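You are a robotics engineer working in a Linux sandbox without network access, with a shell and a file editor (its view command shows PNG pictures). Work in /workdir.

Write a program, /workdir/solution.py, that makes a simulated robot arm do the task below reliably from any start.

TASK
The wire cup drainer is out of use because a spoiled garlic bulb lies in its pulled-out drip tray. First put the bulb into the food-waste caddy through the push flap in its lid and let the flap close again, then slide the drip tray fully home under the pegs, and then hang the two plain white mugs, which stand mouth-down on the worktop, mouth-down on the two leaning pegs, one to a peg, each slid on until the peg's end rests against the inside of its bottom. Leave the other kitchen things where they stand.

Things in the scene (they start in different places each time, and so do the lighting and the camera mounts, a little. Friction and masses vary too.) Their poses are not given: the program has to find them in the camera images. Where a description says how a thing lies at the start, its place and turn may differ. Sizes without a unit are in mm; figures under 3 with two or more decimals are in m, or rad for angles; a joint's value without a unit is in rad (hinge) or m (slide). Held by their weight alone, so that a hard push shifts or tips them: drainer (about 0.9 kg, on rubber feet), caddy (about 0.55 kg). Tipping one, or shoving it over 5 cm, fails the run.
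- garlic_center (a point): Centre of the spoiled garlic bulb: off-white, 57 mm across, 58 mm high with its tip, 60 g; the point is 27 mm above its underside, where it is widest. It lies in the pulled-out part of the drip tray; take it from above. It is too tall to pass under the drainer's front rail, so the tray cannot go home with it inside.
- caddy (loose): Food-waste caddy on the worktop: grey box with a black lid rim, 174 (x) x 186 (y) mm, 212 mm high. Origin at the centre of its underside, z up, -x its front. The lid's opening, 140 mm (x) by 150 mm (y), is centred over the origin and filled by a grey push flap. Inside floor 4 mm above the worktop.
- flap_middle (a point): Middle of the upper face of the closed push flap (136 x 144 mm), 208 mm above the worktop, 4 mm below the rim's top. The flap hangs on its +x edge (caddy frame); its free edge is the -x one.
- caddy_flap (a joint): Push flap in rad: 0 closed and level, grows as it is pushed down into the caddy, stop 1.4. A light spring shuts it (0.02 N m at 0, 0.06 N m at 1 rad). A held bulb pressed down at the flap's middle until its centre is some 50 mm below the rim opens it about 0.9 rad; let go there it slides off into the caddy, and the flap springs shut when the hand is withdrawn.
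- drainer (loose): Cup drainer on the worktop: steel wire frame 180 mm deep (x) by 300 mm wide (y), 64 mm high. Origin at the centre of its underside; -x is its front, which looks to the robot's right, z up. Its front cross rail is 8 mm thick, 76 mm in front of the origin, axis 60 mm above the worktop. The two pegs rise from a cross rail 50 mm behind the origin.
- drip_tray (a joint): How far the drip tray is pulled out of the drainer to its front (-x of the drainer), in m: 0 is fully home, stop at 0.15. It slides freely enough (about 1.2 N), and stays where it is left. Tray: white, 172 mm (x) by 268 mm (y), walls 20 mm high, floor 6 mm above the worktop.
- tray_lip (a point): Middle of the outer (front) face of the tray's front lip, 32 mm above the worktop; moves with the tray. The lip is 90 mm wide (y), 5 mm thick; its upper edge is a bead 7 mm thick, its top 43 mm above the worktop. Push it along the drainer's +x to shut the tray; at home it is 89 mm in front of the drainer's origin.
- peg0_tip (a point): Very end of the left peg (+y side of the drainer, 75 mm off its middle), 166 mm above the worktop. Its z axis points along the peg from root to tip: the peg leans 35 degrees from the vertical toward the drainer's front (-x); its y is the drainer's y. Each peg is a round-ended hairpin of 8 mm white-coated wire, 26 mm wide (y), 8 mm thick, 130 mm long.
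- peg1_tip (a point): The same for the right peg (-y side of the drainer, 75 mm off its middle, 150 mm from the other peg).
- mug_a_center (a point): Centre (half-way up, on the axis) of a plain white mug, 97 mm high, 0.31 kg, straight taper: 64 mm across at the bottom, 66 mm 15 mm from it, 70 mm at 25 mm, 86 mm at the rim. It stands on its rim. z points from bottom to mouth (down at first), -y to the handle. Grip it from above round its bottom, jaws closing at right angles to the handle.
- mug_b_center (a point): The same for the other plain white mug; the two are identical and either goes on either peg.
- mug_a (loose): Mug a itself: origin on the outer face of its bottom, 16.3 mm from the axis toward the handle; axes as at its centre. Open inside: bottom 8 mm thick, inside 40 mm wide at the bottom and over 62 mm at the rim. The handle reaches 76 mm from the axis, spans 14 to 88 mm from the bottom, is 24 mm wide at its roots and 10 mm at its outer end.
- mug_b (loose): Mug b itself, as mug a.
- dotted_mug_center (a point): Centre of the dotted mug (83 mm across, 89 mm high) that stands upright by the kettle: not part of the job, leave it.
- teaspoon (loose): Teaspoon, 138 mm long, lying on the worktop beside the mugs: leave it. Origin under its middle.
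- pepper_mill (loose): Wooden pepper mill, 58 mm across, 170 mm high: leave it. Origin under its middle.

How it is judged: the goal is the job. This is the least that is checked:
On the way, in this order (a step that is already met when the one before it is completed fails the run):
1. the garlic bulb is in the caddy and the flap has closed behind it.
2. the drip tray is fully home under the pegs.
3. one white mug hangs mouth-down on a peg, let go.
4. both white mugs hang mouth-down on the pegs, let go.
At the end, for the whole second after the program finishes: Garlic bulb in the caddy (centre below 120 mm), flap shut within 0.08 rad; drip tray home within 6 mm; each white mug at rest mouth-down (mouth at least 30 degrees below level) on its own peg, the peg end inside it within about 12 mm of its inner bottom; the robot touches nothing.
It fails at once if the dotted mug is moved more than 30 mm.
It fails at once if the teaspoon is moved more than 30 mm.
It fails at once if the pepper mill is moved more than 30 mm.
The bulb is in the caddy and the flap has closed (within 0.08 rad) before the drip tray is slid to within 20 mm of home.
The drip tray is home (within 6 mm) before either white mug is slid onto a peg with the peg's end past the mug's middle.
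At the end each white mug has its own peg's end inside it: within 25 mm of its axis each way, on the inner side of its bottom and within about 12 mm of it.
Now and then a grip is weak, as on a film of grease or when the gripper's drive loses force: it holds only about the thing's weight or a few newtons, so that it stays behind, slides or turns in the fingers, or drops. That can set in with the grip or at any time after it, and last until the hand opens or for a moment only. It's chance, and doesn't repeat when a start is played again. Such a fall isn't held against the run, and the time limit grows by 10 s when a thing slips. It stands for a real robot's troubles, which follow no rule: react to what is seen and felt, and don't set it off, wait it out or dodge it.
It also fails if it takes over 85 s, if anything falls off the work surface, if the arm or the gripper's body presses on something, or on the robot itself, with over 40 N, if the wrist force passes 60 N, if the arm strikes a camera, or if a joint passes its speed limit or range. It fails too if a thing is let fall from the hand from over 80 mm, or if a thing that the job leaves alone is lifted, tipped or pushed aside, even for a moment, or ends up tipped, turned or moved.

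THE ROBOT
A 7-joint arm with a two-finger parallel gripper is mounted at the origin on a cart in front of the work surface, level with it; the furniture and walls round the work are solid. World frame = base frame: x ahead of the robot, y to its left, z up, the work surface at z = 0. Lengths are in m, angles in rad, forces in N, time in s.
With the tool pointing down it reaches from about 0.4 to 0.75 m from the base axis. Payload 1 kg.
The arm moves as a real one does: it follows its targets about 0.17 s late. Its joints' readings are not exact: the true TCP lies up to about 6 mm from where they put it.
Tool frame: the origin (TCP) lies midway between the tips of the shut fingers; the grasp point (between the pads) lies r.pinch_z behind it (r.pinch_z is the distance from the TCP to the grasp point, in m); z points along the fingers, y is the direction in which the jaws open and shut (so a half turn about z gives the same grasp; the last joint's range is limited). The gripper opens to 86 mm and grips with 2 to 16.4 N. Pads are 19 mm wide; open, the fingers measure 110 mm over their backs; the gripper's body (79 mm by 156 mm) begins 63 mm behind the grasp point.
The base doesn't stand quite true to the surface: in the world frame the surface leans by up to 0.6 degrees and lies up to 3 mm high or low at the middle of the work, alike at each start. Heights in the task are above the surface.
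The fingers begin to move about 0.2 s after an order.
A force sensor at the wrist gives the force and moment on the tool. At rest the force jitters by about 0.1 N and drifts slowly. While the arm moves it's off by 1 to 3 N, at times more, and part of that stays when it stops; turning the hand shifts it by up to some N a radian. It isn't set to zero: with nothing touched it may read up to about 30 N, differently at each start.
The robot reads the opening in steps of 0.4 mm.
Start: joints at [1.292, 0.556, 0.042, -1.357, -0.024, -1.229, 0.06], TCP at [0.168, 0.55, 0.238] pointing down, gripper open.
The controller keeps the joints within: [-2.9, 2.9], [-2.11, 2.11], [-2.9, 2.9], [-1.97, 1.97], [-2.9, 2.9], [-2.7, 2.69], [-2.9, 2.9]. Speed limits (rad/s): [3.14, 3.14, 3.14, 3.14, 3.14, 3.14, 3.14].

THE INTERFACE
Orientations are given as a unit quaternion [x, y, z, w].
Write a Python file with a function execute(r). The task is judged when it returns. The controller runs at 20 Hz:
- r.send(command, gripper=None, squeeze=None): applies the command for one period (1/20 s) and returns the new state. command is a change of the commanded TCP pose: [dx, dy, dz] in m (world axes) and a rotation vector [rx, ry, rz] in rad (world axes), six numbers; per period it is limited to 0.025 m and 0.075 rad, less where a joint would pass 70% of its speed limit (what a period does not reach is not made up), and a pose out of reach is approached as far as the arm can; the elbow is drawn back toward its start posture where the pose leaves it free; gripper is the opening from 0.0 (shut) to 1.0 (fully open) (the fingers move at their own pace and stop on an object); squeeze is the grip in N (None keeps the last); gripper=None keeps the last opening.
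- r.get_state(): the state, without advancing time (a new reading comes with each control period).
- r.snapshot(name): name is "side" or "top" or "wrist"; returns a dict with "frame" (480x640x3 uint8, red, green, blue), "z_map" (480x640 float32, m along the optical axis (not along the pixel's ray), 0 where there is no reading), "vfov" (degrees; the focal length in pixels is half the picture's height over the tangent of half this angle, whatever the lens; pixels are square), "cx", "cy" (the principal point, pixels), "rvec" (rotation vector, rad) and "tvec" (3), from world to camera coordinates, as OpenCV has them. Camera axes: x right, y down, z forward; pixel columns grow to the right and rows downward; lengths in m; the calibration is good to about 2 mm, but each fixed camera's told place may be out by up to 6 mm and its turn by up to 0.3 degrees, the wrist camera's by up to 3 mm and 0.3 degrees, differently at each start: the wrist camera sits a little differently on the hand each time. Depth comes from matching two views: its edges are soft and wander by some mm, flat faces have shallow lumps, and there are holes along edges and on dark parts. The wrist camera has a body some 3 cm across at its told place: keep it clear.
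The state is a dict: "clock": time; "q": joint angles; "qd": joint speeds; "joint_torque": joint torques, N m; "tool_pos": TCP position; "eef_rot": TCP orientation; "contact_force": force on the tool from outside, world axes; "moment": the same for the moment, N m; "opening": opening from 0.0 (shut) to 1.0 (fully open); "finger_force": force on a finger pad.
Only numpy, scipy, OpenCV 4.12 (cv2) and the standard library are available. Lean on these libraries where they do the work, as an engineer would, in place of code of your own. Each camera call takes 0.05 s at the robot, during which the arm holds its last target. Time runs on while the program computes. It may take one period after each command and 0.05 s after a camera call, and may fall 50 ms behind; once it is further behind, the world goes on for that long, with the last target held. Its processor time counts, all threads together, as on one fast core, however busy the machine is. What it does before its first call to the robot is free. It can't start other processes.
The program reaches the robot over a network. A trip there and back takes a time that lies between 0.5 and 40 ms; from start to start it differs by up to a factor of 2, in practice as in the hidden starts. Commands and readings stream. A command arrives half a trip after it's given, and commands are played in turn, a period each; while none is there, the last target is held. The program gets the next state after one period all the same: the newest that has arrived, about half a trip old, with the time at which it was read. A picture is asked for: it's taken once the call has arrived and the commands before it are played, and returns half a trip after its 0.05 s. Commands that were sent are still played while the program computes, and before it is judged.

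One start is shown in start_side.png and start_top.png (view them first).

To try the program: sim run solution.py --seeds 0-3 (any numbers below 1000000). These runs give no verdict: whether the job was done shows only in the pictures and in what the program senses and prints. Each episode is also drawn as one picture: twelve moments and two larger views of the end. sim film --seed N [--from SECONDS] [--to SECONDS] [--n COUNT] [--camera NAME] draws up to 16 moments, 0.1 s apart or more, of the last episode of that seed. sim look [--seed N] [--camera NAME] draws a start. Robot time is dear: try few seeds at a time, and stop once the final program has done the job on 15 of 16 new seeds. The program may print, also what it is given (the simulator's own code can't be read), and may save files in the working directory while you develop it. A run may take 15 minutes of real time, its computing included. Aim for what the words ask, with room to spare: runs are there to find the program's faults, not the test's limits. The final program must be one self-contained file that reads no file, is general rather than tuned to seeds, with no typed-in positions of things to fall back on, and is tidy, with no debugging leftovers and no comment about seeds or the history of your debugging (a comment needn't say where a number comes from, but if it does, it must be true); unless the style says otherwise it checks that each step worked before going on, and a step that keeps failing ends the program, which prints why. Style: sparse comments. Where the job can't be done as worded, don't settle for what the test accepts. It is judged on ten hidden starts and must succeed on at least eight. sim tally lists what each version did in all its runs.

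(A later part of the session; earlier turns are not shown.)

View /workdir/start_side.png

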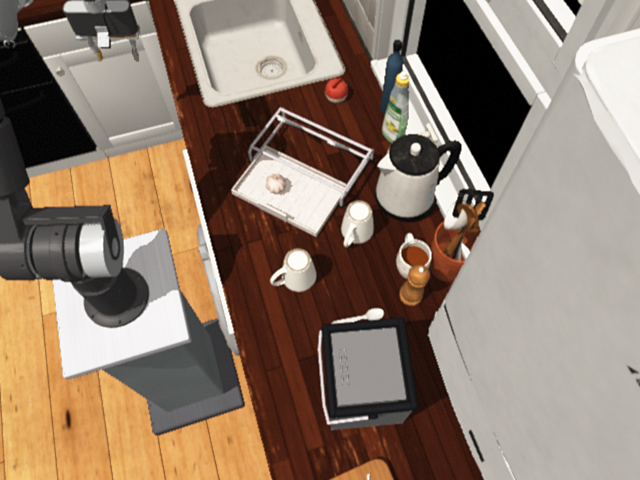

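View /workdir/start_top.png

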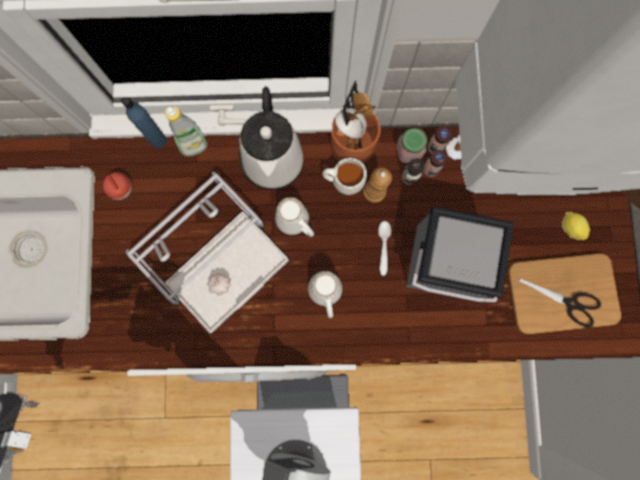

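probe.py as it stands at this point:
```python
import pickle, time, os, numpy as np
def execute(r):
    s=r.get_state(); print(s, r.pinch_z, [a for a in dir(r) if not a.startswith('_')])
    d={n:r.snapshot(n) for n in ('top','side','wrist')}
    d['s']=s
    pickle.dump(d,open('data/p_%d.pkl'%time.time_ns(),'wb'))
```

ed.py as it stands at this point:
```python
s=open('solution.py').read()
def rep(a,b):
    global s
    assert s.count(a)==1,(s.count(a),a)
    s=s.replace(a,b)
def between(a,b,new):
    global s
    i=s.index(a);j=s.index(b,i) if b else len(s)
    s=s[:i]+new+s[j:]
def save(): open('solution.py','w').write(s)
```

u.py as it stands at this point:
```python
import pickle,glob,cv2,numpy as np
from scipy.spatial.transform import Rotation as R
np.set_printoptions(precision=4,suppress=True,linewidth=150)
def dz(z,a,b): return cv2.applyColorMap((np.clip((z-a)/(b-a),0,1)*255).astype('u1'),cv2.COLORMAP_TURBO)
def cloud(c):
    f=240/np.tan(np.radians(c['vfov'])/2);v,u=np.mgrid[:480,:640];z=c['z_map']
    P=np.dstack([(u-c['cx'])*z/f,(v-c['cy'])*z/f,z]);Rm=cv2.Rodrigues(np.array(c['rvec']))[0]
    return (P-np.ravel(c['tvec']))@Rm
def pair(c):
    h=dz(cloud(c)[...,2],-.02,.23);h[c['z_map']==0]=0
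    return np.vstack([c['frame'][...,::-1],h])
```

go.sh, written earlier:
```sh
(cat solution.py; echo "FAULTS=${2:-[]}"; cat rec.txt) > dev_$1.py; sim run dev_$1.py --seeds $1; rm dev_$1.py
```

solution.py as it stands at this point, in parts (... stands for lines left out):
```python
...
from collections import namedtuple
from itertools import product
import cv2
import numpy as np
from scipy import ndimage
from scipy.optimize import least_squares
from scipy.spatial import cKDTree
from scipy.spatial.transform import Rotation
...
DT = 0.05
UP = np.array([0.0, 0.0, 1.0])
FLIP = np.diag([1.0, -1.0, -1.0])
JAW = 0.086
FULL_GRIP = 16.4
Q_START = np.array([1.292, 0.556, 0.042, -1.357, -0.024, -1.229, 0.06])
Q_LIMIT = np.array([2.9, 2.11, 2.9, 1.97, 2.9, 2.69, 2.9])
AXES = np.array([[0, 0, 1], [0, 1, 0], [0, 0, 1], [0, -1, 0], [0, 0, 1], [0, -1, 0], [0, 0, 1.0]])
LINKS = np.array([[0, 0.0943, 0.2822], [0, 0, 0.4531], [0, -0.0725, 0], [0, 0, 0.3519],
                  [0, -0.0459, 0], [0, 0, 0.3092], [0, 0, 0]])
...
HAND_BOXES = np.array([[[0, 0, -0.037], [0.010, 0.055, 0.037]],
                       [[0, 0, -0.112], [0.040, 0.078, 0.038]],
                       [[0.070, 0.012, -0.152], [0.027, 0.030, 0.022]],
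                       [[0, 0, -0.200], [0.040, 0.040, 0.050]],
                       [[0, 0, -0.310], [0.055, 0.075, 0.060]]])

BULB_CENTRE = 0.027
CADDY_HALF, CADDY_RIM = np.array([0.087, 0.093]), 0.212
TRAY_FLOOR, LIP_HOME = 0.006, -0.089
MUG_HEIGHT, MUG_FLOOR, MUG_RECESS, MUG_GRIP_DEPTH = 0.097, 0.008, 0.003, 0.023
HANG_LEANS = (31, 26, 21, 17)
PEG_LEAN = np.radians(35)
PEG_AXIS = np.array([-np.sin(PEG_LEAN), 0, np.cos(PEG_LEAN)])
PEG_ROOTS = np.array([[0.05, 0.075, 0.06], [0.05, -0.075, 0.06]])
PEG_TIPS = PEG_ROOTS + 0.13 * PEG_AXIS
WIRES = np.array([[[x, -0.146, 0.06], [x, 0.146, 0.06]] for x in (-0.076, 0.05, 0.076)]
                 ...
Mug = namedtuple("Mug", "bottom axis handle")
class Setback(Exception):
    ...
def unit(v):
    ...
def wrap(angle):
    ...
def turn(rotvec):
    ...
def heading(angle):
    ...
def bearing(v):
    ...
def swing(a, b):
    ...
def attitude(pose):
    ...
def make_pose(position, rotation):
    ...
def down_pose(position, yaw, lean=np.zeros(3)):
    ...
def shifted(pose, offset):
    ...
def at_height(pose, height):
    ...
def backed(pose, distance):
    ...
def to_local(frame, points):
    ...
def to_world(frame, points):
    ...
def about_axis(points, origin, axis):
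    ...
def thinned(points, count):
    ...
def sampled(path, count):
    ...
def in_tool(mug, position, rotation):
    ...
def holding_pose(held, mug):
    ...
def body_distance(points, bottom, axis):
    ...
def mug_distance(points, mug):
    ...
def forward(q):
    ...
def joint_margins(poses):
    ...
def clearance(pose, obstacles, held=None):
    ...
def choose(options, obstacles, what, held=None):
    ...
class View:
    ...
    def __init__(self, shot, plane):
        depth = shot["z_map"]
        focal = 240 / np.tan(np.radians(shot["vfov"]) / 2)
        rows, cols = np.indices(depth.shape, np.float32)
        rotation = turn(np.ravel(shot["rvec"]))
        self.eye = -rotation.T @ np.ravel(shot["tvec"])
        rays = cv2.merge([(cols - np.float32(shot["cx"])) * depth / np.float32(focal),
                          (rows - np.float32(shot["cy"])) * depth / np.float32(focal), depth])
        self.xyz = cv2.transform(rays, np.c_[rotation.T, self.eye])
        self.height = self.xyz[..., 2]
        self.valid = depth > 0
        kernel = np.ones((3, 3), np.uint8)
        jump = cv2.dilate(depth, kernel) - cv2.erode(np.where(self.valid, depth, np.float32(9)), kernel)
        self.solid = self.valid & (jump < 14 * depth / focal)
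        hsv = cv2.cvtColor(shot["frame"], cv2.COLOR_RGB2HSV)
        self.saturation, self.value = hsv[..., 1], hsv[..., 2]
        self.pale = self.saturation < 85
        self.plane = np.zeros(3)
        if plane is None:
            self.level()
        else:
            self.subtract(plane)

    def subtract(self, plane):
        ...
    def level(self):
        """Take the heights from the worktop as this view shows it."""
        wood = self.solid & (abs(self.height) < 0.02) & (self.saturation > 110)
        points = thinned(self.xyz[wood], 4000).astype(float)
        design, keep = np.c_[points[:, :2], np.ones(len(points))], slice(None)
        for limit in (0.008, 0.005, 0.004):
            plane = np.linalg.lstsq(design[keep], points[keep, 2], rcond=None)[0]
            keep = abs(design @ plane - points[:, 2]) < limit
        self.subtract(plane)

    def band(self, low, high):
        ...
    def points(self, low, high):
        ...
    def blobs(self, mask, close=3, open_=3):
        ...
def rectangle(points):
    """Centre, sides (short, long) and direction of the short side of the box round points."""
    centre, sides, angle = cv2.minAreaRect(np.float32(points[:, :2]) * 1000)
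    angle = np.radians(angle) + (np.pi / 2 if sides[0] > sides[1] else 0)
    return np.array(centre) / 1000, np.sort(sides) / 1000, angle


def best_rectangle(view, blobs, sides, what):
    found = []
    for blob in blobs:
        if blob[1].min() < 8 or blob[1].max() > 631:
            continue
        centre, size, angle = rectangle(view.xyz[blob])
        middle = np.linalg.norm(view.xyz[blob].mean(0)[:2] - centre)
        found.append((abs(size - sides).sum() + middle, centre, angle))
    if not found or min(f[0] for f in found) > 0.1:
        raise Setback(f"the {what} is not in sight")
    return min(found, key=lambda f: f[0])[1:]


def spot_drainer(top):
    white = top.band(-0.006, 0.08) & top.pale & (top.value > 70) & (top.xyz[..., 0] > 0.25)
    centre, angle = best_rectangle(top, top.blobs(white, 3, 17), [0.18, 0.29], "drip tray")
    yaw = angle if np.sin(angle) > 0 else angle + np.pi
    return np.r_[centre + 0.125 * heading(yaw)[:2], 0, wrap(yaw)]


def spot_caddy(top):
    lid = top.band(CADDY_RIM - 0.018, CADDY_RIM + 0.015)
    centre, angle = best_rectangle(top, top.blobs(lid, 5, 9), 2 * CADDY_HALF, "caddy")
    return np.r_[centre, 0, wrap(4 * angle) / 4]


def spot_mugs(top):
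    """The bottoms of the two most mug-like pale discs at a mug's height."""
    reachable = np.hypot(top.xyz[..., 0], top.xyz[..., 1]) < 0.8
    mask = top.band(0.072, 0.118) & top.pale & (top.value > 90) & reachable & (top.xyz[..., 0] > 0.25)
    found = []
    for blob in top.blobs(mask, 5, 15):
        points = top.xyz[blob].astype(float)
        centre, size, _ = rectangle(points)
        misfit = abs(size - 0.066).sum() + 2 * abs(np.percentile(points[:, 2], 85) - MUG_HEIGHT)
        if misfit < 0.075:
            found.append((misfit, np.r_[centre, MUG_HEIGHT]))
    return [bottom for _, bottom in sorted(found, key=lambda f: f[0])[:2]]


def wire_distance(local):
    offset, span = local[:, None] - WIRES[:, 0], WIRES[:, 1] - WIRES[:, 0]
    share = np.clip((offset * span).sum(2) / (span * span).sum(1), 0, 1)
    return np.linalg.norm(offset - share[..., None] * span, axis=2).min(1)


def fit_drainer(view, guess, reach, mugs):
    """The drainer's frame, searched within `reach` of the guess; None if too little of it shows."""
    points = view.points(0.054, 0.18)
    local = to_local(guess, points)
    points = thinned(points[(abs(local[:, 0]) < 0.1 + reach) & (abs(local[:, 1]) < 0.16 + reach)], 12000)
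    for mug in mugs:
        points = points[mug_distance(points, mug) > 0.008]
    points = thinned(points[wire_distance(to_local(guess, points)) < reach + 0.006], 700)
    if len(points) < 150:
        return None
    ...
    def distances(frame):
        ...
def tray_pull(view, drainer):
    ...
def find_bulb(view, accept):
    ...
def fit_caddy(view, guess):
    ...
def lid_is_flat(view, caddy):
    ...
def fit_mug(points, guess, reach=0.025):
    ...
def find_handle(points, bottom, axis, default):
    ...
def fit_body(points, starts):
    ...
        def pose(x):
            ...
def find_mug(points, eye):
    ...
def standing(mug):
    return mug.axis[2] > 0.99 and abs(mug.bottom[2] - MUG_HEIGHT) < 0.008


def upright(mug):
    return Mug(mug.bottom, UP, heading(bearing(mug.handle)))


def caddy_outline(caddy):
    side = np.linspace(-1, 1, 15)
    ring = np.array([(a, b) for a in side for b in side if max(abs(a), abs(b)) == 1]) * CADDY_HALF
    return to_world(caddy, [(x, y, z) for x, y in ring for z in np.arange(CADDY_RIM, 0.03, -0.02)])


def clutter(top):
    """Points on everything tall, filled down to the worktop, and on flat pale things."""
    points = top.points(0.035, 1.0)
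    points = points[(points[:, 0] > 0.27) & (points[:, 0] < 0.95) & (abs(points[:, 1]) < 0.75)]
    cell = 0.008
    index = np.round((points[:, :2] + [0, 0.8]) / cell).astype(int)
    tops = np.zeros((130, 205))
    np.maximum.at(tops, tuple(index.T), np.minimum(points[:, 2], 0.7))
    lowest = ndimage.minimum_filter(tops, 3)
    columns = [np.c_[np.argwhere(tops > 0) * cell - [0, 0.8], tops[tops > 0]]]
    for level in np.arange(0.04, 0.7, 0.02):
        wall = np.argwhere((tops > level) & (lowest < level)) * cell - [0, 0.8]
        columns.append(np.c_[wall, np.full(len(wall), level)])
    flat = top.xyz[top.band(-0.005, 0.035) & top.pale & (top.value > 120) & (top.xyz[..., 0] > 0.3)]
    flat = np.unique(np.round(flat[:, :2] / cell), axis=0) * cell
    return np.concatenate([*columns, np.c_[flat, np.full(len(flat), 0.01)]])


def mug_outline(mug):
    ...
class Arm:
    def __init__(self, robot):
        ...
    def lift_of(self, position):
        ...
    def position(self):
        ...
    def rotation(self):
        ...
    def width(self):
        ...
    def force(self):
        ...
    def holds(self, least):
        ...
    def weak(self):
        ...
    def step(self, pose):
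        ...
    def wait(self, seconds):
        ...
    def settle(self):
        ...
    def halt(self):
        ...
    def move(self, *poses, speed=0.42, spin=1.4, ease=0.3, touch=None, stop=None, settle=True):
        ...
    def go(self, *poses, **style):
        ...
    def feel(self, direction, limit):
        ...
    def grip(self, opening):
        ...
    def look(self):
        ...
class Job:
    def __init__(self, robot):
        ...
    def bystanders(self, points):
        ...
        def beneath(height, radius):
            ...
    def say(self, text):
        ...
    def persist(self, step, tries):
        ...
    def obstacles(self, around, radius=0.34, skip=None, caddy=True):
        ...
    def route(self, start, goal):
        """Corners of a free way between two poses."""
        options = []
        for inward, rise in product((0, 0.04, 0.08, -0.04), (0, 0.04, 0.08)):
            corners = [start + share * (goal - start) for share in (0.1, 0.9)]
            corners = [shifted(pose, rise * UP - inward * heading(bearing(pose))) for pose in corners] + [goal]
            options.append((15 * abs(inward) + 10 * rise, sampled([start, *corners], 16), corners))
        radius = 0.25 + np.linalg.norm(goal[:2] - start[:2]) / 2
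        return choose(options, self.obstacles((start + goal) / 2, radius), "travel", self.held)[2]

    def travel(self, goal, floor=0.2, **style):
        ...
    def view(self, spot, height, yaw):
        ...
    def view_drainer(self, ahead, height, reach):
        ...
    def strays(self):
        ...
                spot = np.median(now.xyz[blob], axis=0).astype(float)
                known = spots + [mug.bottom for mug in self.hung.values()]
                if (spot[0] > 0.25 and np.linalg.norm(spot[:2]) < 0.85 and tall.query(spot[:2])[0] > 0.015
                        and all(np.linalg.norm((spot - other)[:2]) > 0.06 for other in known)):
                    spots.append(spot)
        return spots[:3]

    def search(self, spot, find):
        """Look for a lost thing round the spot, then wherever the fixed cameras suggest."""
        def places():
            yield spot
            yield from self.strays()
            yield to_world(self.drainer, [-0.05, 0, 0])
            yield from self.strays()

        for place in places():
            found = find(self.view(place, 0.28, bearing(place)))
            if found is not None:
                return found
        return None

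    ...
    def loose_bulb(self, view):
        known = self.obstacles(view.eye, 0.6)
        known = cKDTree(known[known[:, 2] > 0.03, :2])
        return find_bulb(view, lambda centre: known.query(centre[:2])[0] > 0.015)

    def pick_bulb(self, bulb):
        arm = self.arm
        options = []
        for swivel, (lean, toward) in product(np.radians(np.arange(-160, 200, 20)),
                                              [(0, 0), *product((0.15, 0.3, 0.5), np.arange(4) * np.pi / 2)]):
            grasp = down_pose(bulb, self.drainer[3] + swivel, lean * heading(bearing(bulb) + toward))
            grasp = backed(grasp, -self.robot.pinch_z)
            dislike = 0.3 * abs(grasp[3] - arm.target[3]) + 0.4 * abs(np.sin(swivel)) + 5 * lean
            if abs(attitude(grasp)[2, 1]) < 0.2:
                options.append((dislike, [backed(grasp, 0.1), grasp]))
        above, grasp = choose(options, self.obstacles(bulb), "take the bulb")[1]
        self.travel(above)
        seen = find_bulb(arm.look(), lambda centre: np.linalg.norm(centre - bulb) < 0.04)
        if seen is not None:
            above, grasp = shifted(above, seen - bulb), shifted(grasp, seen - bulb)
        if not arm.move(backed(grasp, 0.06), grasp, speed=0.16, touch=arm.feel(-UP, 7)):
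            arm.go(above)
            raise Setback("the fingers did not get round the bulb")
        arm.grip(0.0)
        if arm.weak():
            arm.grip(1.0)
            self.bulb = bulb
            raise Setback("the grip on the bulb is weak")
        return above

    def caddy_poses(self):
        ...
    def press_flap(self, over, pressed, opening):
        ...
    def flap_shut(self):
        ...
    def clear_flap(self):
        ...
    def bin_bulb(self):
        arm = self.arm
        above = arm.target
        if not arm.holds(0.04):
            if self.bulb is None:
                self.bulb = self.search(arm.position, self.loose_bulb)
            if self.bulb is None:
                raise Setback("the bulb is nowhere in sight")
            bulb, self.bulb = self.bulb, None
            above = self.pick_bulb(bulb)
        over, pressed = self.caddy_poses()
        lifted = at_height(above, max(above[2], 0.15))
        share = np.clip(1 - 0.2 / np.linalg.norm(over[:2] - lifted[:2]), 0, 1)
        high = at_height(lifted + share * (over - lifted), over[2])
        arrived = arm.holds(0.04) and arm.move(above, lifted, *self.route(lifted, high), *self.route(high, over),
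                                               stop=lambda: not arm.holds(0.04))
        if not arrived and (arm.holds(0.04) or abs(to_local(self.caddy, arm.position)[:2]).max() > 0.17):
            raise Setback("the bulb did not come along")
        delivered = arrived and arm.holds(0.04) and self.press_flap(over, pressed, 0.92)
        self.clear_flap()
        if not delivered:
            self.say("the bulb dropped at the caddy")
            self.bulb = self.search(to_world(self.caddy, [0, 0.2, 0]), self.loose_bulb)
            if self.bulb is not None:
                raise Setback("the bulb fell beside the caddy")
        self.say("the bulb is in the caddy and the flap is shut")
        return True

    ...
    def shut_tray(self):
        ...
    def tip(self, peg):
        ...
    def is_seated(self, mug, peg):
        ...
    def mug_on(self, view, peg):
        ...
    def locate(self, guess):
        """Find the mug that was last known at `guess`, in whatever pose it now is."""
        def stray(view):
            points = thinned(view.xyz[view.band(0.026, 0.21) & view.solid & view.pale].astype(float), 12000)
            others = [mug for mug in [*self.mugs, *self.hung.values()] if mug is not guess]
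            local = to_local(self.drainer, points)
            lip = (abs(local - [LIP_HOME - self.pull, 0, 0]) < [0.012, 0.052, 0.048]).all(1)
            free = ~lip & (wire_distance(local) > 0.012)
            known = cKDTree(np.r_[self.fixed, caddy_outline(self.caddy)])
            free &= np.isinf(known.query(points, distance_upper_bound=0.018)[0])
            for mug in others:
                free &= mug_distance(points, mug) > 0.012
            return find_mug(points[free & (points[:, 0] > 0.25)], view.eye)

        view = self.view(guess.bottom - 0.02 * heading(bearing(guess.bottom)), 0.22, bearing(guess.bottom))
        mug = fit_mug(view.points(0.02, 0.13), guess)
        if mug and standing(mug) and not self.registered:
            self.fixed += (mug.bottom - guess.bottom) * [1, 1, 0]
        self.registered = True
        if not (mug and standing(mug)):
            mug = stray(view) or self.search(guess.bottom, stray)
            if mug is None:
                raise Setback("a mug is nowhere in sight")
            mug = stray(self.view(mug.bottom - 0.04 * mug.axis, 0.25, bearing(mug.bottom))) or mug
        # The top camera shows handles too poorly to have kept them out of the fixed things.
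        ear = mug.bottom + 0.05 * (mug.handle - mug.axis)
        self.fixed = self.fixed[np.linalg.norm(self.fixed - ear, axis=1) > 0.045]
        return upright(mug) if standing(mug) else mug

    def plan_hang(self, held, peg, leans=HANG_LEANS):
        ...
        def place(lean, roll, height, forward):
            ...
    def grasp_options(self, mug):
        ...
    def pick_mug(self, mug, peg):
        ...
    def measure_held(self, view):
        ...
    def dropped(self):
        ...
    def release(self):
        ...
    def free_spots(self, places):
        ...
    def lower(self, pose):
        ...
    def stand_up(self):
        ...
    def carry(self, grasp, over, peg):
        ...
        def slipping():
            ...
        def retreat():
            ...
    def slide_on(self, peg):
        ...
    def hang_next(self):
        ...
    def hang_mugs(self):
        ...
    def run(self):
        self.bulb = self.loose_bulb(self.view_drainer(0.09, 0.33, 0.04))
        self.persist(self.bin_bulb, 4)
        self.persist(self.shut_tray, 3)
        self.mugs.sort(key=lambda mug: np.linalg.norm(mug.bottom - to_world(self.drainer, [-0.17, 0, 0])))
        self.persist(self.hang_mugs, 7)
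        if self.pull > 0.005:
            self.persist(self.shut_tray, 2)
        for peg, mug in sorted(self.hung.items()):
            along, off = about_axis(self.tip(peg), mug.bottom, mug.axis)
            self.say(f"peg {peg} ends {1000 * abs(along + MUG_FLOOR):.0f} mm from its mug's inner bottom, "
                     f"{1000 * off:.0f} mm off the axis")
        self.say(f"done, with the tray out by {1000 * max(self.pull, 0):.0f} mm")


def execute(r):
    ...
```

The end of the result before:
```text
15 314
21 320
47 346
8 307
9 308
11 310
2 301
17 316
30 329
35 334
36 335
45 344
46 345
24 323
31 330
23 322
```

```bash
cd /workdir; mkdir -p old; mv data/p_* old/; sed -i 's/; print(s.*//' probe.py; sim run probe.py --seeds 346,307,308,310,316,329,334,335,344,345,323,330 | grep -c ran; python3 - <<'E'
from ed import *
rep('''        known = self.obstacles(view.eye, 0.6)
        known = cKDTree(known[known[:, 2] > 0.03, :2])
        return find_bulb(view, lambda centre: known.query(centre[:2])[0] > 0.015)
''','''        """The bulb if it shows in the view, which from then on does not count as a fixed thing."""
        wires = to_world(self.drainer, np.linspace(WIRES[:5, 0], WIRES[:5, 1], 30).reshape(-1, 3))
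        known = self.obstacles(view.eye, 0.6)
        known = cKDTree(np.r_[known[known[:, 2] > 0.075], wires][:, :2])
        bulb = find_bulb(view, lambda centre: known.query(centre[:2])[0] > 0.015)
        if bulb is not None:
            near = np.linalg.norm((self.fixed - bulb)[:, :2], axis=1) < 0.052
            self.fixed = self.fixed[~(near & (self.fixed[:, 2] < 0.075))]
        return bulb
''')
rep('''    def search(self, spot, find):
        """Look for a lost thing round the spot, then wherever the fixed cameras suggest."""
        def places():
            yield spot
            yield from self.strays()
            yield to_world(self.drainer, [-0.05, 0, 0])
            yield from self.strays()
''','''    def search(self, spots, find):
        """Look for a lost thing round the spots, then wherever the fixed cameras suggest."""
        def places():
            yield from spots
            yield from self.strays()
            yield to_world(self.drainer, [-0.05, 0, 0])
            yield from self.strays()
''')
rep("self.search(arm.position, self.loose_bulb)","self.search([arm.position], self.loose_bulb)")
rep("self.search(to_world(self.caddy, [0, 0.2, 0]), self.loose_bulb)","self.search([to_world(self.caddy, [0, 0.2, 0])], self.loose_bulb)")
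rep("self.search(guess.bottom, stray)","self.search([guess.bottom], stray)")
rep('''0.33, 0.04))
''','''0.33, 0.04))
        if self.bulb is None:
            beside = to_world(self.drainer, [[-0.1, 0.2, 0], [-0.28, 0, 0], [-0.1, -0.2, 0]])
            self.bulb = self.search([*spot_lumps(self.first_views["top"], self.drainer), *beside], self.loose_bulb)
''')
rep("def wire_distance",'''def spot_lumps(top, drainer):
    """Places of pale lumps of about the bulb's size, nearest to the drainer first."""
    found = []
    for blob in top.blobs(top.band(0.02, 0.08) & top.pale & (top.value > 70), 3, 13):
        centre, size, _ = rectangle(top.xyz[blob])
        if size[1] < 0.07 and centre[0] > 0.25 and np.linalg.norm(centre) < 0.8:
            found.append(np.r_[centre, BULB_CENTRE])
    return sorted(found, key=lambda spot: np.linalg.norm(spot - drainer[:3]))[:2]


def wire_distance''')
save()
E
cat > t1.py <<'E'
from u import *
import solution as S,time
ims=[]
for f in sorted(glob.glob('data/p_*')):
    d=pickle.load(open(f,'rb'))
    class Rb:
        pinch_z=.0115
        def get_state(s): return d['s']
        def snapshot(s,n): return d[n]
    c=d['top'];im=c['frame'][...,::-1].copy();F=240/np.tan(np.radians(c['vfov'])/2)
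    def dot(P,col,r=1):
        Q=np.atleast_2d(P)@cv2.Rodrigues(np.array(c['rvec']))[0].T+np.ravel(c['tvec'])
        for q in Q: cv2.circle(im,(int(q[0]/q[2]*F+c['cx']),int(q[1]/q[2]*F+c['cy'])),r,col,-1)
    try:
        j=S.Job(Rb());dot(j.fixed[j.fixed[:,2]==.01],(255,255,0),0);dot(j.obstacles(j.drainer,2)[len(j.fixed):][::1],(0,255,0),0)
        L=S.spot_lumps(j.first_views['top'],j.drainer)
        for p in L: dot(p,(255,0,255),4)
        print(j.drainer,j.arm.plane,j.first_views['side'].plane,[m.bottom[:2] for m in j.mugs],L)
    except S.Setback as e: print(e)
    ims.append(im[90:390,40:600])
cv2.imwrite('a.png',np.vstack([np.hstack(ims[i:i+3]) for i in range(0,12,3)]))
E
python3 t1.py
```

View /workdir/a.png

```text
12
[0.5722 0.3213 0.     1.0203] [ 0.0019 -0.0025  0.0059] [ 0.0059 -0.0066 -0.0055] [array([ 0.5938, -0.0843]), array([ 0.4439, -0.056 ])] [array([0.3526, 0.3586, 0.027 ])]
[0.5742 0.3169 0.     1.0806] [ 0.0101 -0.0019 -0.0047] [ 0.0064 -0.0049 -0.0094] [array([ 0.4696, -0.1681]), array([ 0.5523, -0.0912])] [array([0.343 , 0.3092, 0.027 ])]
[0.6346 0.2868 0.     0.5955] [ 0.0125  0.0004 -0.0086] [ 0.0064 -0.     -0.0053] [array([ 0.473 , -0.0454]), array([ 0.6182, -0.1261])] [array([0.4999, 0.0846, 0.027 ])]
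[0.5465 0.259  0.     1.5044] [ 0.0082 -0.0035  0.0016] [ 0.0072 -0.0011 -0.0048] [array([ 0.6372, -0.0388]), array([ 0.4738, -0.0868])] [array([0.5044, 0.1067, 0.027 ])]
the drip tray is not in sight
[0.6086 0.2378 0.     0.6459] [ 0.0082 -0.0005  0.0002] [ 0.0098 -0.0003 -0.0019] [array([ 0.64  , -0.1051]), array([ 0.4872, -0.1951])] [array([0.5076, 0.1167, 0.027 ])]
[0.613  0.3447 0.     0.9673] [ 0.0079 -0.0039 -0.    ] [ 0.0061 -0.0046  0.0014] [array([ 0.4458, -0.2193]), array([ 0.6141, -0.0247])] [array([0.5361, 0.2123, 0.027 ])]
[0.5436 0.2278 0.     0.9869] [ 0.0067 -0.0051  0.0037] [ 0.0062 -0.0039 -0.0139] [array([ 0.6285, -0.0764]), array([ 0.4239, -0.1012])] [array([0.452 , 0.1291, 0.027 ])]
[0.6017 0.223  0.     0.8532] [ 0.0071 -0.0027 -0.0064] [ 0.0086 -0.0012 -0.0067] [array([ 0.5065, -0.0929]), array([ 0.6511, -0.1058])] [array([0.5498, 0.0922, 0.027 ])]
[0.5699 0.2838 0.     0.8491] [ 0.0077 -0.      0.0009] [ 0.006 -0.001 -0.01 ] [array([ 0.3716, -0.2578]), array([ 0.6343, -0.1177])] [array([0.545 , 0.1401, 0.027 ])]
[0.5832 0.3206 0.     1.1291] [ 0.01   -0.003  -0.0115] [ 0.0061 -0.002   0.0058] [array([ 0.3865, -0.248 ]), array([ 0.6205, -0.0807])] [array([0.5884, 0.1865, 0.027 ])]
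[0.5226 0.2191 0.     1.4613] [ 0.0089 -0.008  -0.0129] [ 0.0055 -0.0069 -0.0077] [array([ 0.6502, -0.1523]), array([ 0.4336, -0.0634])] [array([0.4643, 0.1168, 0.027 ])]
```

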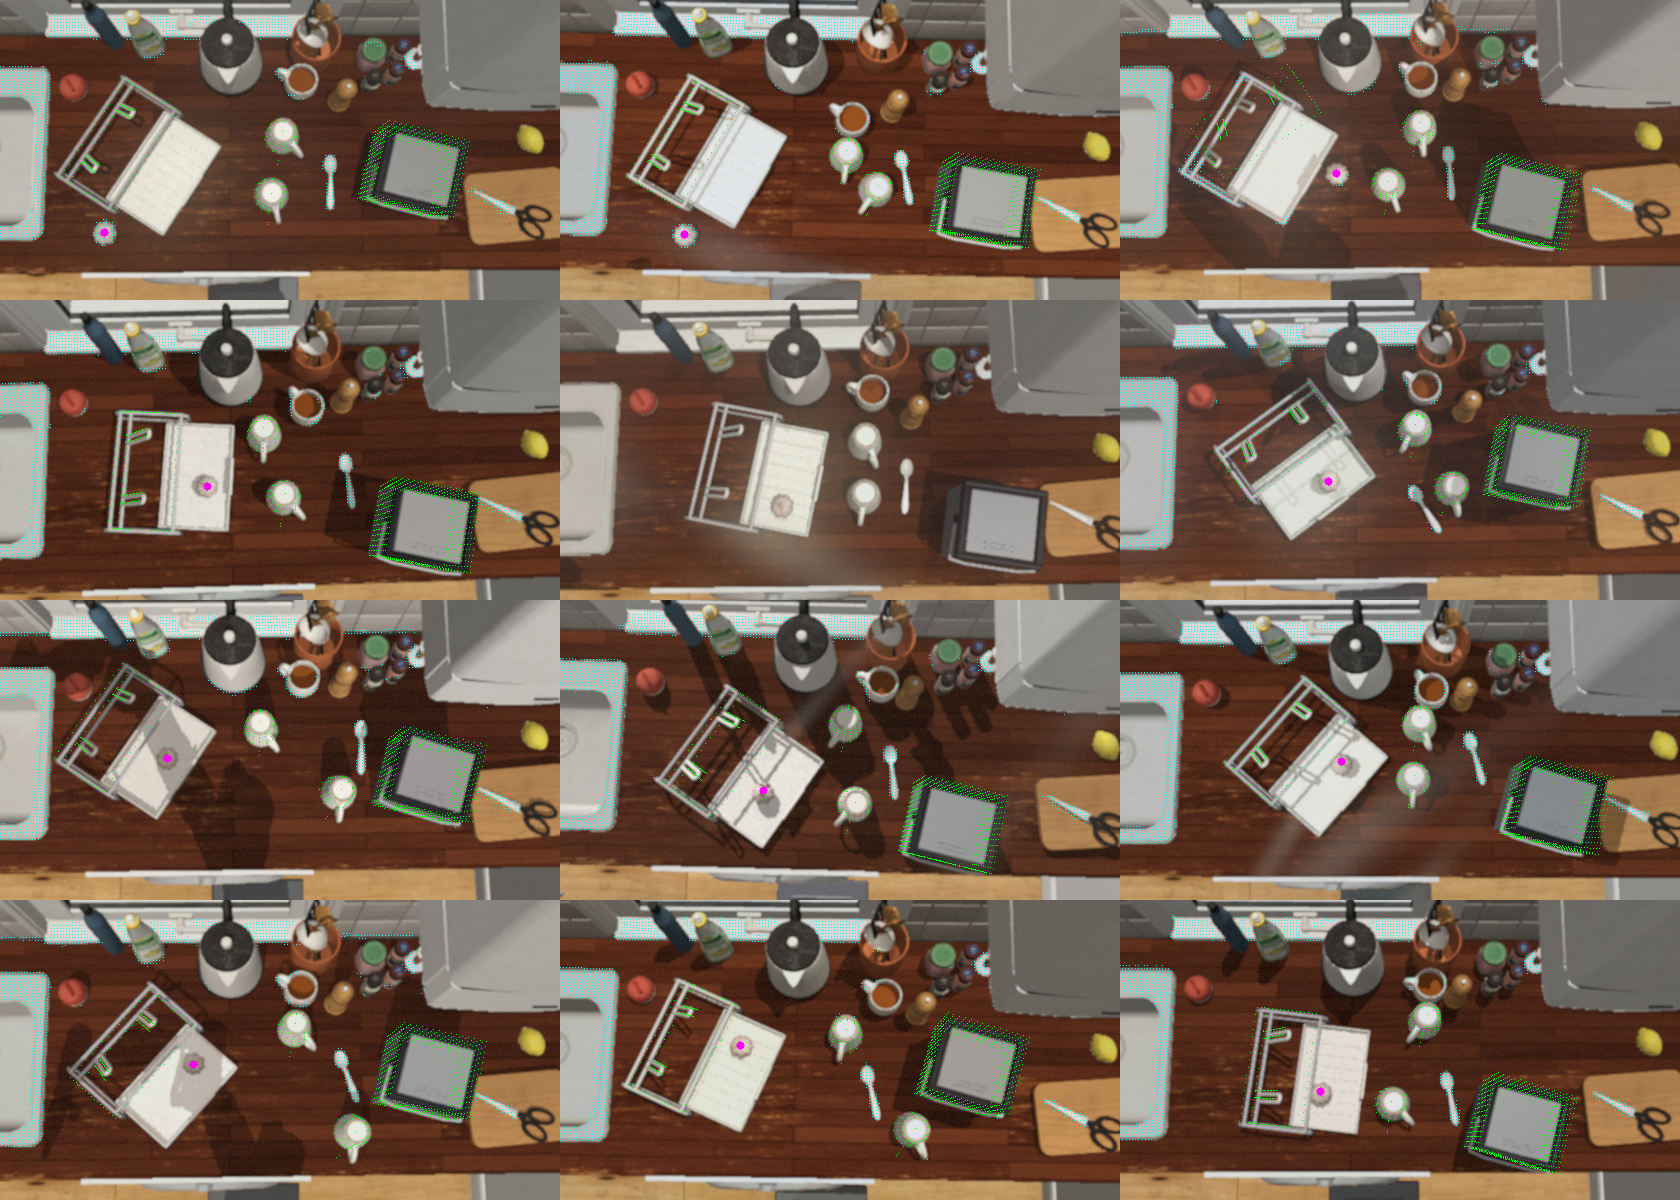

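```bash
cd /workdir; python3 - <<'E'
from ed import *
between("def best_rectangle","def spot_mugs",'''def spot_drainer(top):
    """The drainer's rough frame, from the pulled-out tray: a bright oblong with a dark surround."""
    cell, corner = 0.005, np.array([0.0, -0.9])
    low = top.band(-0.015, 0.08) & (top.xyz[..., 0] > 0.25)
    index = ((top.xyz[low][:, :2] - corner) / cell + 0.5).astype(int)
    inside = ((index >= 0) & (index < [220, 360])).all(1)
    white = np.zeros((220, 360), np.float32)
    np.maximum.at(white, tuple(index[inside].T), np.minimum(top.whiteness[low][inside], 170) / np.float32(170))
    offsets = np.dstack([*np.mgrid[-42:43, -42:43] * cell, np.zeros((85, 85))])

    def match(yaw):
        beyond = (abs(offsets @ turn(yaw * UP))[..., :2] - TRAY_HALF).max(2)
        tray, surround = beyond < 0, (beyond > 0.004) & (beyond < 0.035)
        scores = cv2.filter2D(white, -1, np.float32(tray / tray.sum() - surround / surround.sum()))
        best = np.unravel_index(scores.argmax(), scores.shape)
        return scores[best], yaw, corner + cell * np.array(best)

    rough = max(match(yaw) for yaw in np.radians(np.arange(0, 180, 8)))[1]
    score, yaw, centre = max(match(rough + change) for change in np.radians(np.arange(-6, 7, 1.5)))
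    if score < 0.3:
        raise Setback("the drip tray is not in sight")
    print(score)
    return np.r_[centre + 0.125 * heading(yaw)[:2], 0, yaw]


def spot_caddy(top):
    found = []
    for blob in top.blobs(top.band(CADDY_RIM - 0.018, CADDY_RIM + 0.015), 5, 9):
        centre, size, angle = rectangle(top.xyz[blob])
        misfit = abs(size - 2 * CADDY_HALF).sum() + np.linalg.norm(top.xyz[blob].mean(0)[:2] - centre)
        if misfit < 0.09:
            found.append((misfit, np.r_[centre, 0, wrap(4 * angle) / 4]))
    if not found:
        raise Setback("the caddy is not in sight")
    return min(found, key=lambda f: f[0])[1]


''')
rep("TRAY_FLOOR, LIP_HOME = 0.006, -0.089","TRAY_HALF, TRAY_FLOOR, LIP_HOME = np.array([0.086, 0.134]), 0.006, -0.089")
rep("        self.pale = self","        self.frame = shot[\"frame\"]\n        self.pale = self")
rep("top.whiteness[low][inside]","top.frame[low][inside].min(1)")
rep('''        wood = self.solid & (abs(self.height) < 0.02) & (self.saturation > 110)
''','''        flat = self.solid & (abs(self.height) < 0.025)
        wood = flat & (self.saturation >= min(110, np.median(self.saturation[flat])))
''')
save()
E
cp old/p_* data/; python3 t1.py | cut -c1-110; sed -i '/^    print(score)$/d' solution.py; python3 - <<'E'
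import time,pickle,glob,solution as S
d=pickle.load(open(glob.glob('data/p_*')[0],'rb'));v=S.View(d['top'],None);t=time.process_time();S.spot_drainer(v);print(time.process_time()-t)
E
rm data/p_17992190*; python3 t1.py >/dev/null
```

View /workdir/a.png

```text
0.6897289
[0.5088 0.2151 0.     1.1694] [ 0.0047 -0.0057  0.005 ] [ 0.0079 -0.0071 -0.0034] [array([ 0.412 , -0.2266]), 
0.7007551
[0.5998 0.2817 0.     1.2043] [ 0.0051 -0.0004 -0.0013] [ 0.0031 -0.0029  0.0022] [array([ 0.498 , -0.0956]), 
0.6863002
[0.6324 0.2467 0.     0.6109] [ 0.0055 -0.0024  0.0056] [ 0.0019  0.0005 -0.0076] [array([ 0.6313, -0.0633]), 
0.6932546
[0.5967 0.2478 0.     1.2305] [ 0.0078 -0.0016 -0.0045] [ 0.0128  0.0021 -0.001 ] [array([ 0.4425, -0.1366]), 
0.6947079
[0.5085 0.2398 0.     1.6232] [ 0.0054 -0.0037 -0.0025] [0.008  0.0002 0.0084] [array([ 0.4459, -0.0809]), arr
0.6785533
[0.5918 0.2737 0.     1.1432] [ 0.0034 -0.0025  0.0022] [ 0.0046 -0.0004 -0.0054] [array([ 0.4568, -0.1183]), 
0.6372587
[0.5722 0.3204 0.     1.0036] [ 0.0024 -0.0028  0.0056] [ 0.0056 -0.0068 -0.0055] [array([ 0.5938, -0.0843]), 
0.66483414
[0.5856 0.3143 0.     1.0647] [ 0.0097 -0.0025 -0.0042] [ 0.0085 -0.0047 -0.0103] [array([ 0.4696, -0.1681]), 
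0.5340809
[0.5966 0.3388 0.     1.0559] [ 0.0118 -0.0001 -0.0082] [ 0.0055 -0.0002 -0.0049] [array([ 0.473 , -0.0454]), 
0.69509363
[0.5459 0.2595 0.     1.4835] [ 0.008  -0.0037  0.0016] [ 0.0082 -0.0014 -0.0054] [array([ 0.6372, -0.0388]), 
0.5154865
[0.5531 0.1968 0.     1.3439] [ 0.0045 -0.0065 -0.0023] [ 0.0095 -0.0028 -0.0078] [array([ 0.4742, -0.1221]), 
0.54482687
[0.6098 0.2352 0.     0.6458] [ 0.0078 -0.0009  0.0006] [ 0.0101 -0.0004 -0.0021] [array([ 0.64  , -0.1051]), 
0.64707255
[0.6149 0.3436 0.     0.9774] [ 0.0075 -0.0043  0.0001] [ 0.0066 -0.0044  0.0011] [array([ 0.4458, -0.2193]), 
0.70690686
[0.5399 0.2286 0.     0.9774] [ 0.0067 -0.0052  0.004 ] [ 0.0074 -0.0047 -0.0147] [array([ 0.6285, -0.0764]), 
0.64824706
[0.6012 0.2251 0.     0.8639] [ 0.006  -0.0031 -0.0056] [ 0.0081 -0.0013 -0.0064] [array([ 0.5065, -0.0929]), 
0.6963479
[0.5786 0.2779 0.     0.8378] [ 0.0074 -0.0006  0.0011] [ 0.0079 -0.0014 -0.011 ] [array([ 0.3716, -0.2578]), 
0.6975952
[0.5788 0.3251 0.     1.1694] [ 0.0108 -0.0032 -0.012 ] [ 0.0058 -0.0021  0.0062] [array([ 0.3865, -0.248 ]), 
0.69372267
[0.5202 0.2191 0.     1.4486] [ 0.0091 -0.008  -0.0132] [ 0.0051 -0.0068 -0.0076] [array([ 0.6502, -0.1523]), 
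0.21765496399999984
```

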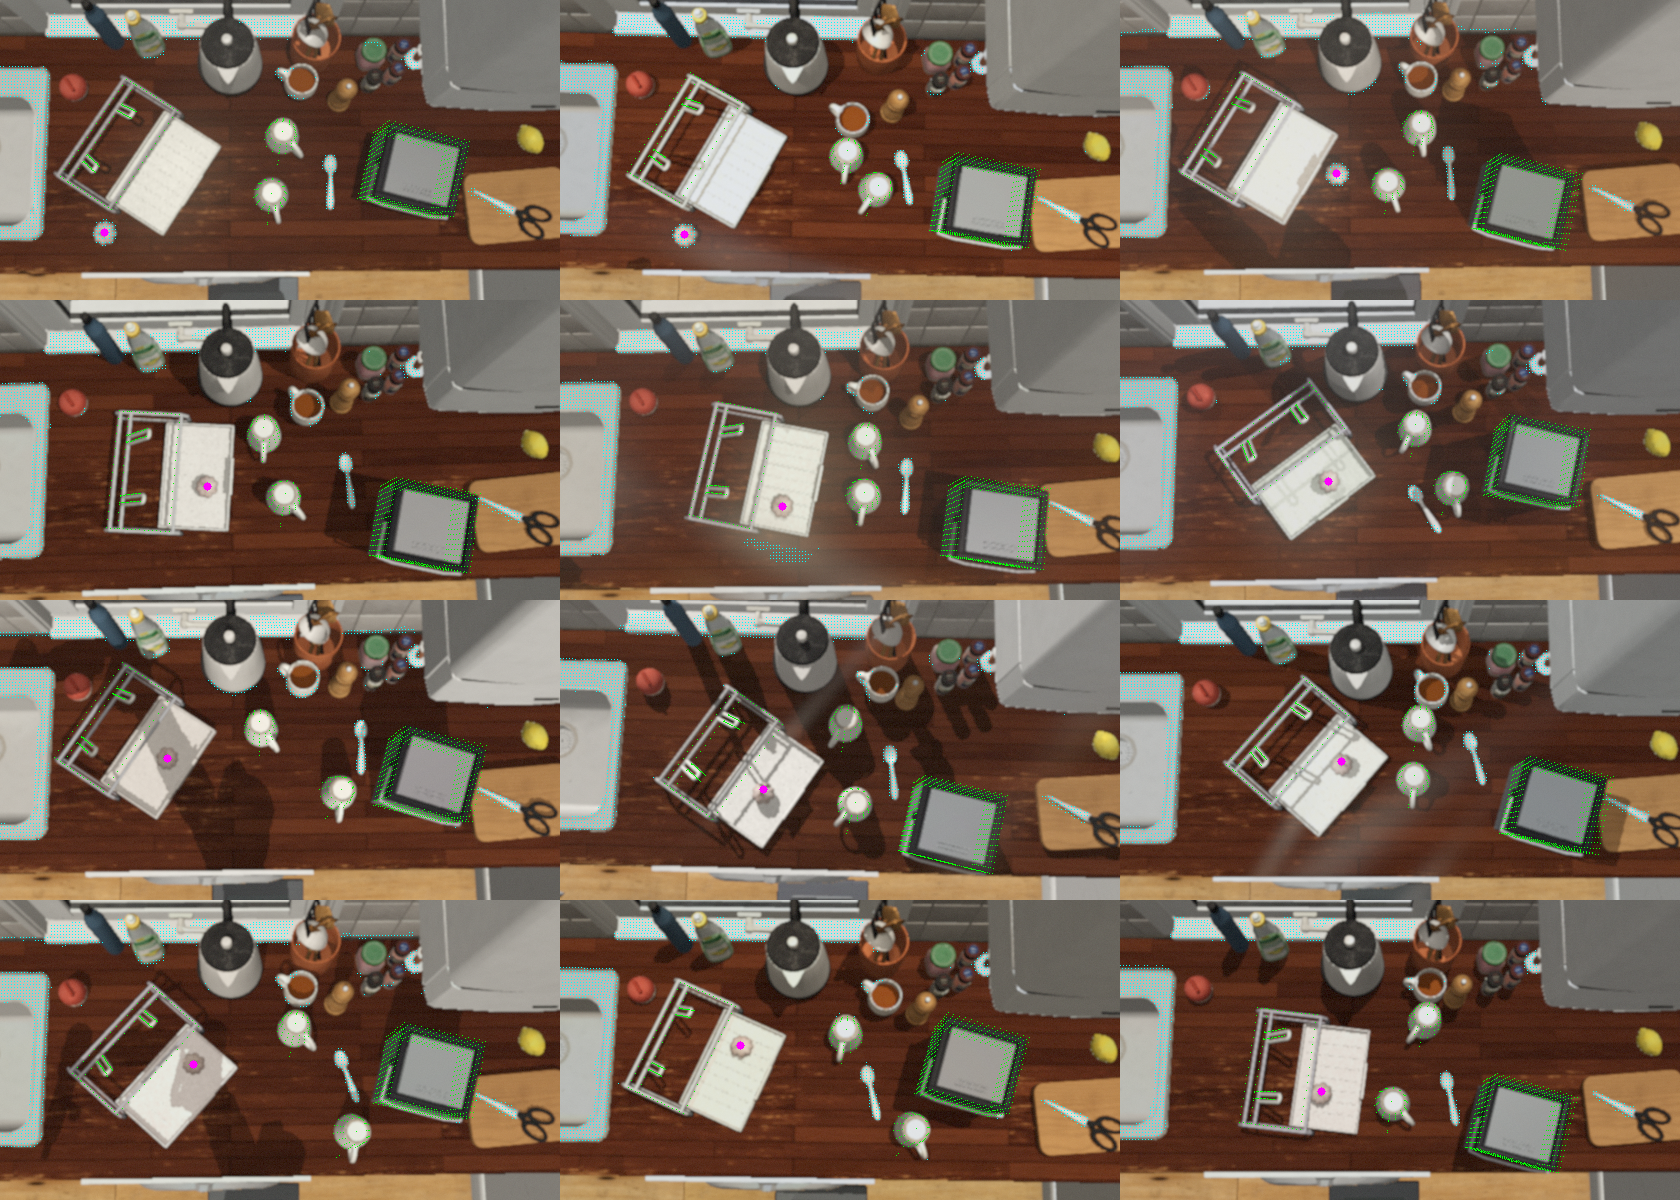

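```bash
cd /workdir; python3 - <<'E'
from ed import *
rep('''        above, grasp = choose(options, self.obstacles(bulb), "take the bulb")[1]
''','''        obstacles = np.r_[self.obstacles(bulb), tray_outline(self.drainer, self.pull)]
        above, grasp = choose(options, obstacles, "take the bulb")[1]
''')
between("def caddy_outline","def clutter",'''def ring(half, count):
    side = np.linspace(-1, 1, count)
    return np.array([(a, b) for a in side for b in side if max(abs(a), abs(b)) == 1]) * half


def caddy_outline(caddy):
    return to_world(caddy, [(x, y, z) for x, y in ring(CADDY_HALF, 15) for z in np.arange(CADDY_RIM, 0.03, -0.02)])


def tray_outline(drainer, pull):
    walls = [(x - pull, y, 0.02) for x, y in ring(TRAY_HALF, 21)]
    return to_world(drainer, walls + [(LIP_HOME - pull, y, 0.042) for y in np.linspace(-0.045, 0.045, 7)])


''')
rep("(0, 0.04, 0.08, -0.04), (0","(0, 0.04, 0.08, -0.04, -0.08), (0")
save()
E
sh go.sh 202,346,308,310,329,330 | grep -v "drawn\|printed\|faults"
```

```text
seed 202: ran (53.93 s, 0.65 s of it while the program computed)
  peaks (forces smoothed over 0.04 s; joint_speed as a share of its limit): {'wrist_N': 5.76, 'joint_speed': 0.54}
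     13.3 s  the bulb is in the caddy and the flap is shut
     22.4 s  the tray is home
     34.7 s  a mug hangs on peg 1
     49.6 s  a mug hangs on peg 0
     52.4 s  peg 0 ends 0 mm from its mug's inner bottom, 18 mm off the axis
     52.4 s  peg 1 ends 0 mm from its mug's inner bottom, 16 mm off the axis
     52.4 s  done, with the tray out by 1 mm
    data/r_3732123220.pkl
seed 346: ran (51.62 s, 0.62 s of it while the program computed)
  peaks (forces smoothed over 0.04 s; joint_speed as a share of its limit): {'wrist_N': 4.4, 'joint_speed': 0.55}
     13.1 s  the bulb is in the caddy and the flap is shut
     22.6 s  the tray is home
     35.0 s  a mug hangs on peg 1
     47.8 s  a mug hangs on peg 0
     50.1 s  peg 0 ends 0 mm from its mug's inner bottom, 18 mm off the axis
     50.1 s  peg 1 ends 0 mm from its mug's inner bottom, 18 mm off the axis
     50.1 s  done, with the tray out by 1 mm
    data/r_3736389331.pkl
seed 308: ran (52.14 s, 0.74 s of it while the program computed)
  peaks (forces smoothed over 0.04 s; joint_speed as a share of its limit): {'wrist_N': 6.09, 'joint_speed': 0.54}
     12.9 s  the bulb is in the caddy and the flap is shut
     22.2 s  the tray is home
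     34.5 s  a mug hangs on peg 1
     48.3 s  a mug hangs on peg 0
     50.7 s  peg 0 ends 1 mm from its mug's inner bottom, 17 mm off the axis
     50.7 s  peg 1 ends 1 mm from its mug's inner bottom, 16 mm off the axis
     50.7 s  done, with the tray out by 1 mm
    data/r_3726705765.pkl
seed 310: ran (51.29 s, 0.63 s of it while the program computed)
  peaks (forces smoothed over 0.04 s; joint_speed as a share of its limit): {'wrist_N': 4.34, 'joint_speed': 0.59}
     13.3 s  the bulb is in the caddy and the flap is shut
     22.2 s  the tray is home
     34.4 s  a mug hangs on peg 1
     47.5 s  a mug hangs on peg 0
     49.8 s  peg 0 ends 0 mm from its mug's inner bottom, 16 mm off the axis
     49.8 s  peg 1 ends 0 mm from its mug's inner bottom, 16 mm off the axis
     49.8 s  done, with the tray out by 1 mm
    data/r_3736842104.pkl
seed 329: ran (51.13 s, 0.86 s of it while the program computed)
  peaks (forces smoothed over 0.04 s; joint_speed as a share of its limit): {'wrist_N': 10.29, 'joint_speed': 0.55}
     12.6 s  the bulb is in the caddy and the flap is shut
     21.9 s  the tray is home
     34.1 s  a mug hangs on peg 1
     47.3 s  a mug hangs on peg 0
     49.6 s  peg 0 ends 1 mm from its mug's inner bottom, 16 mm off the axis
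     49.6 s  peg 1 ends 0 mm from its mug's inner bottom, 16 mm off the axis
     49.6 s  done, with the tray out by 0 mm
    data/r_3873919668.pkl
seed 330: ran (55.33 s, 0.88 s of it while the program computed)
  peaks (forces smoothed over 0.04 s; joint_speed as a share of its limit): {'wrist_N': 5.7, 'joint_speed': 0.41}
     14.0 s  the bulb is in the caddy and the flap is shut
     23.3 s  the tray is home
     36.0 s  a mug hangs on peg 1
     51.4 s  a mug hangs on peg 0
     53.8 s  peg 0 ends 0 mm from its mug's inner bottom, 17 mm off the axis
     53.8 s  peg 1 ends 0 mm from its mug's inner bottom, 15 mm off the axis
     53.8 s  done, with the tray out by 2 mm
    data/r_3911081581.pkl
6 run
```

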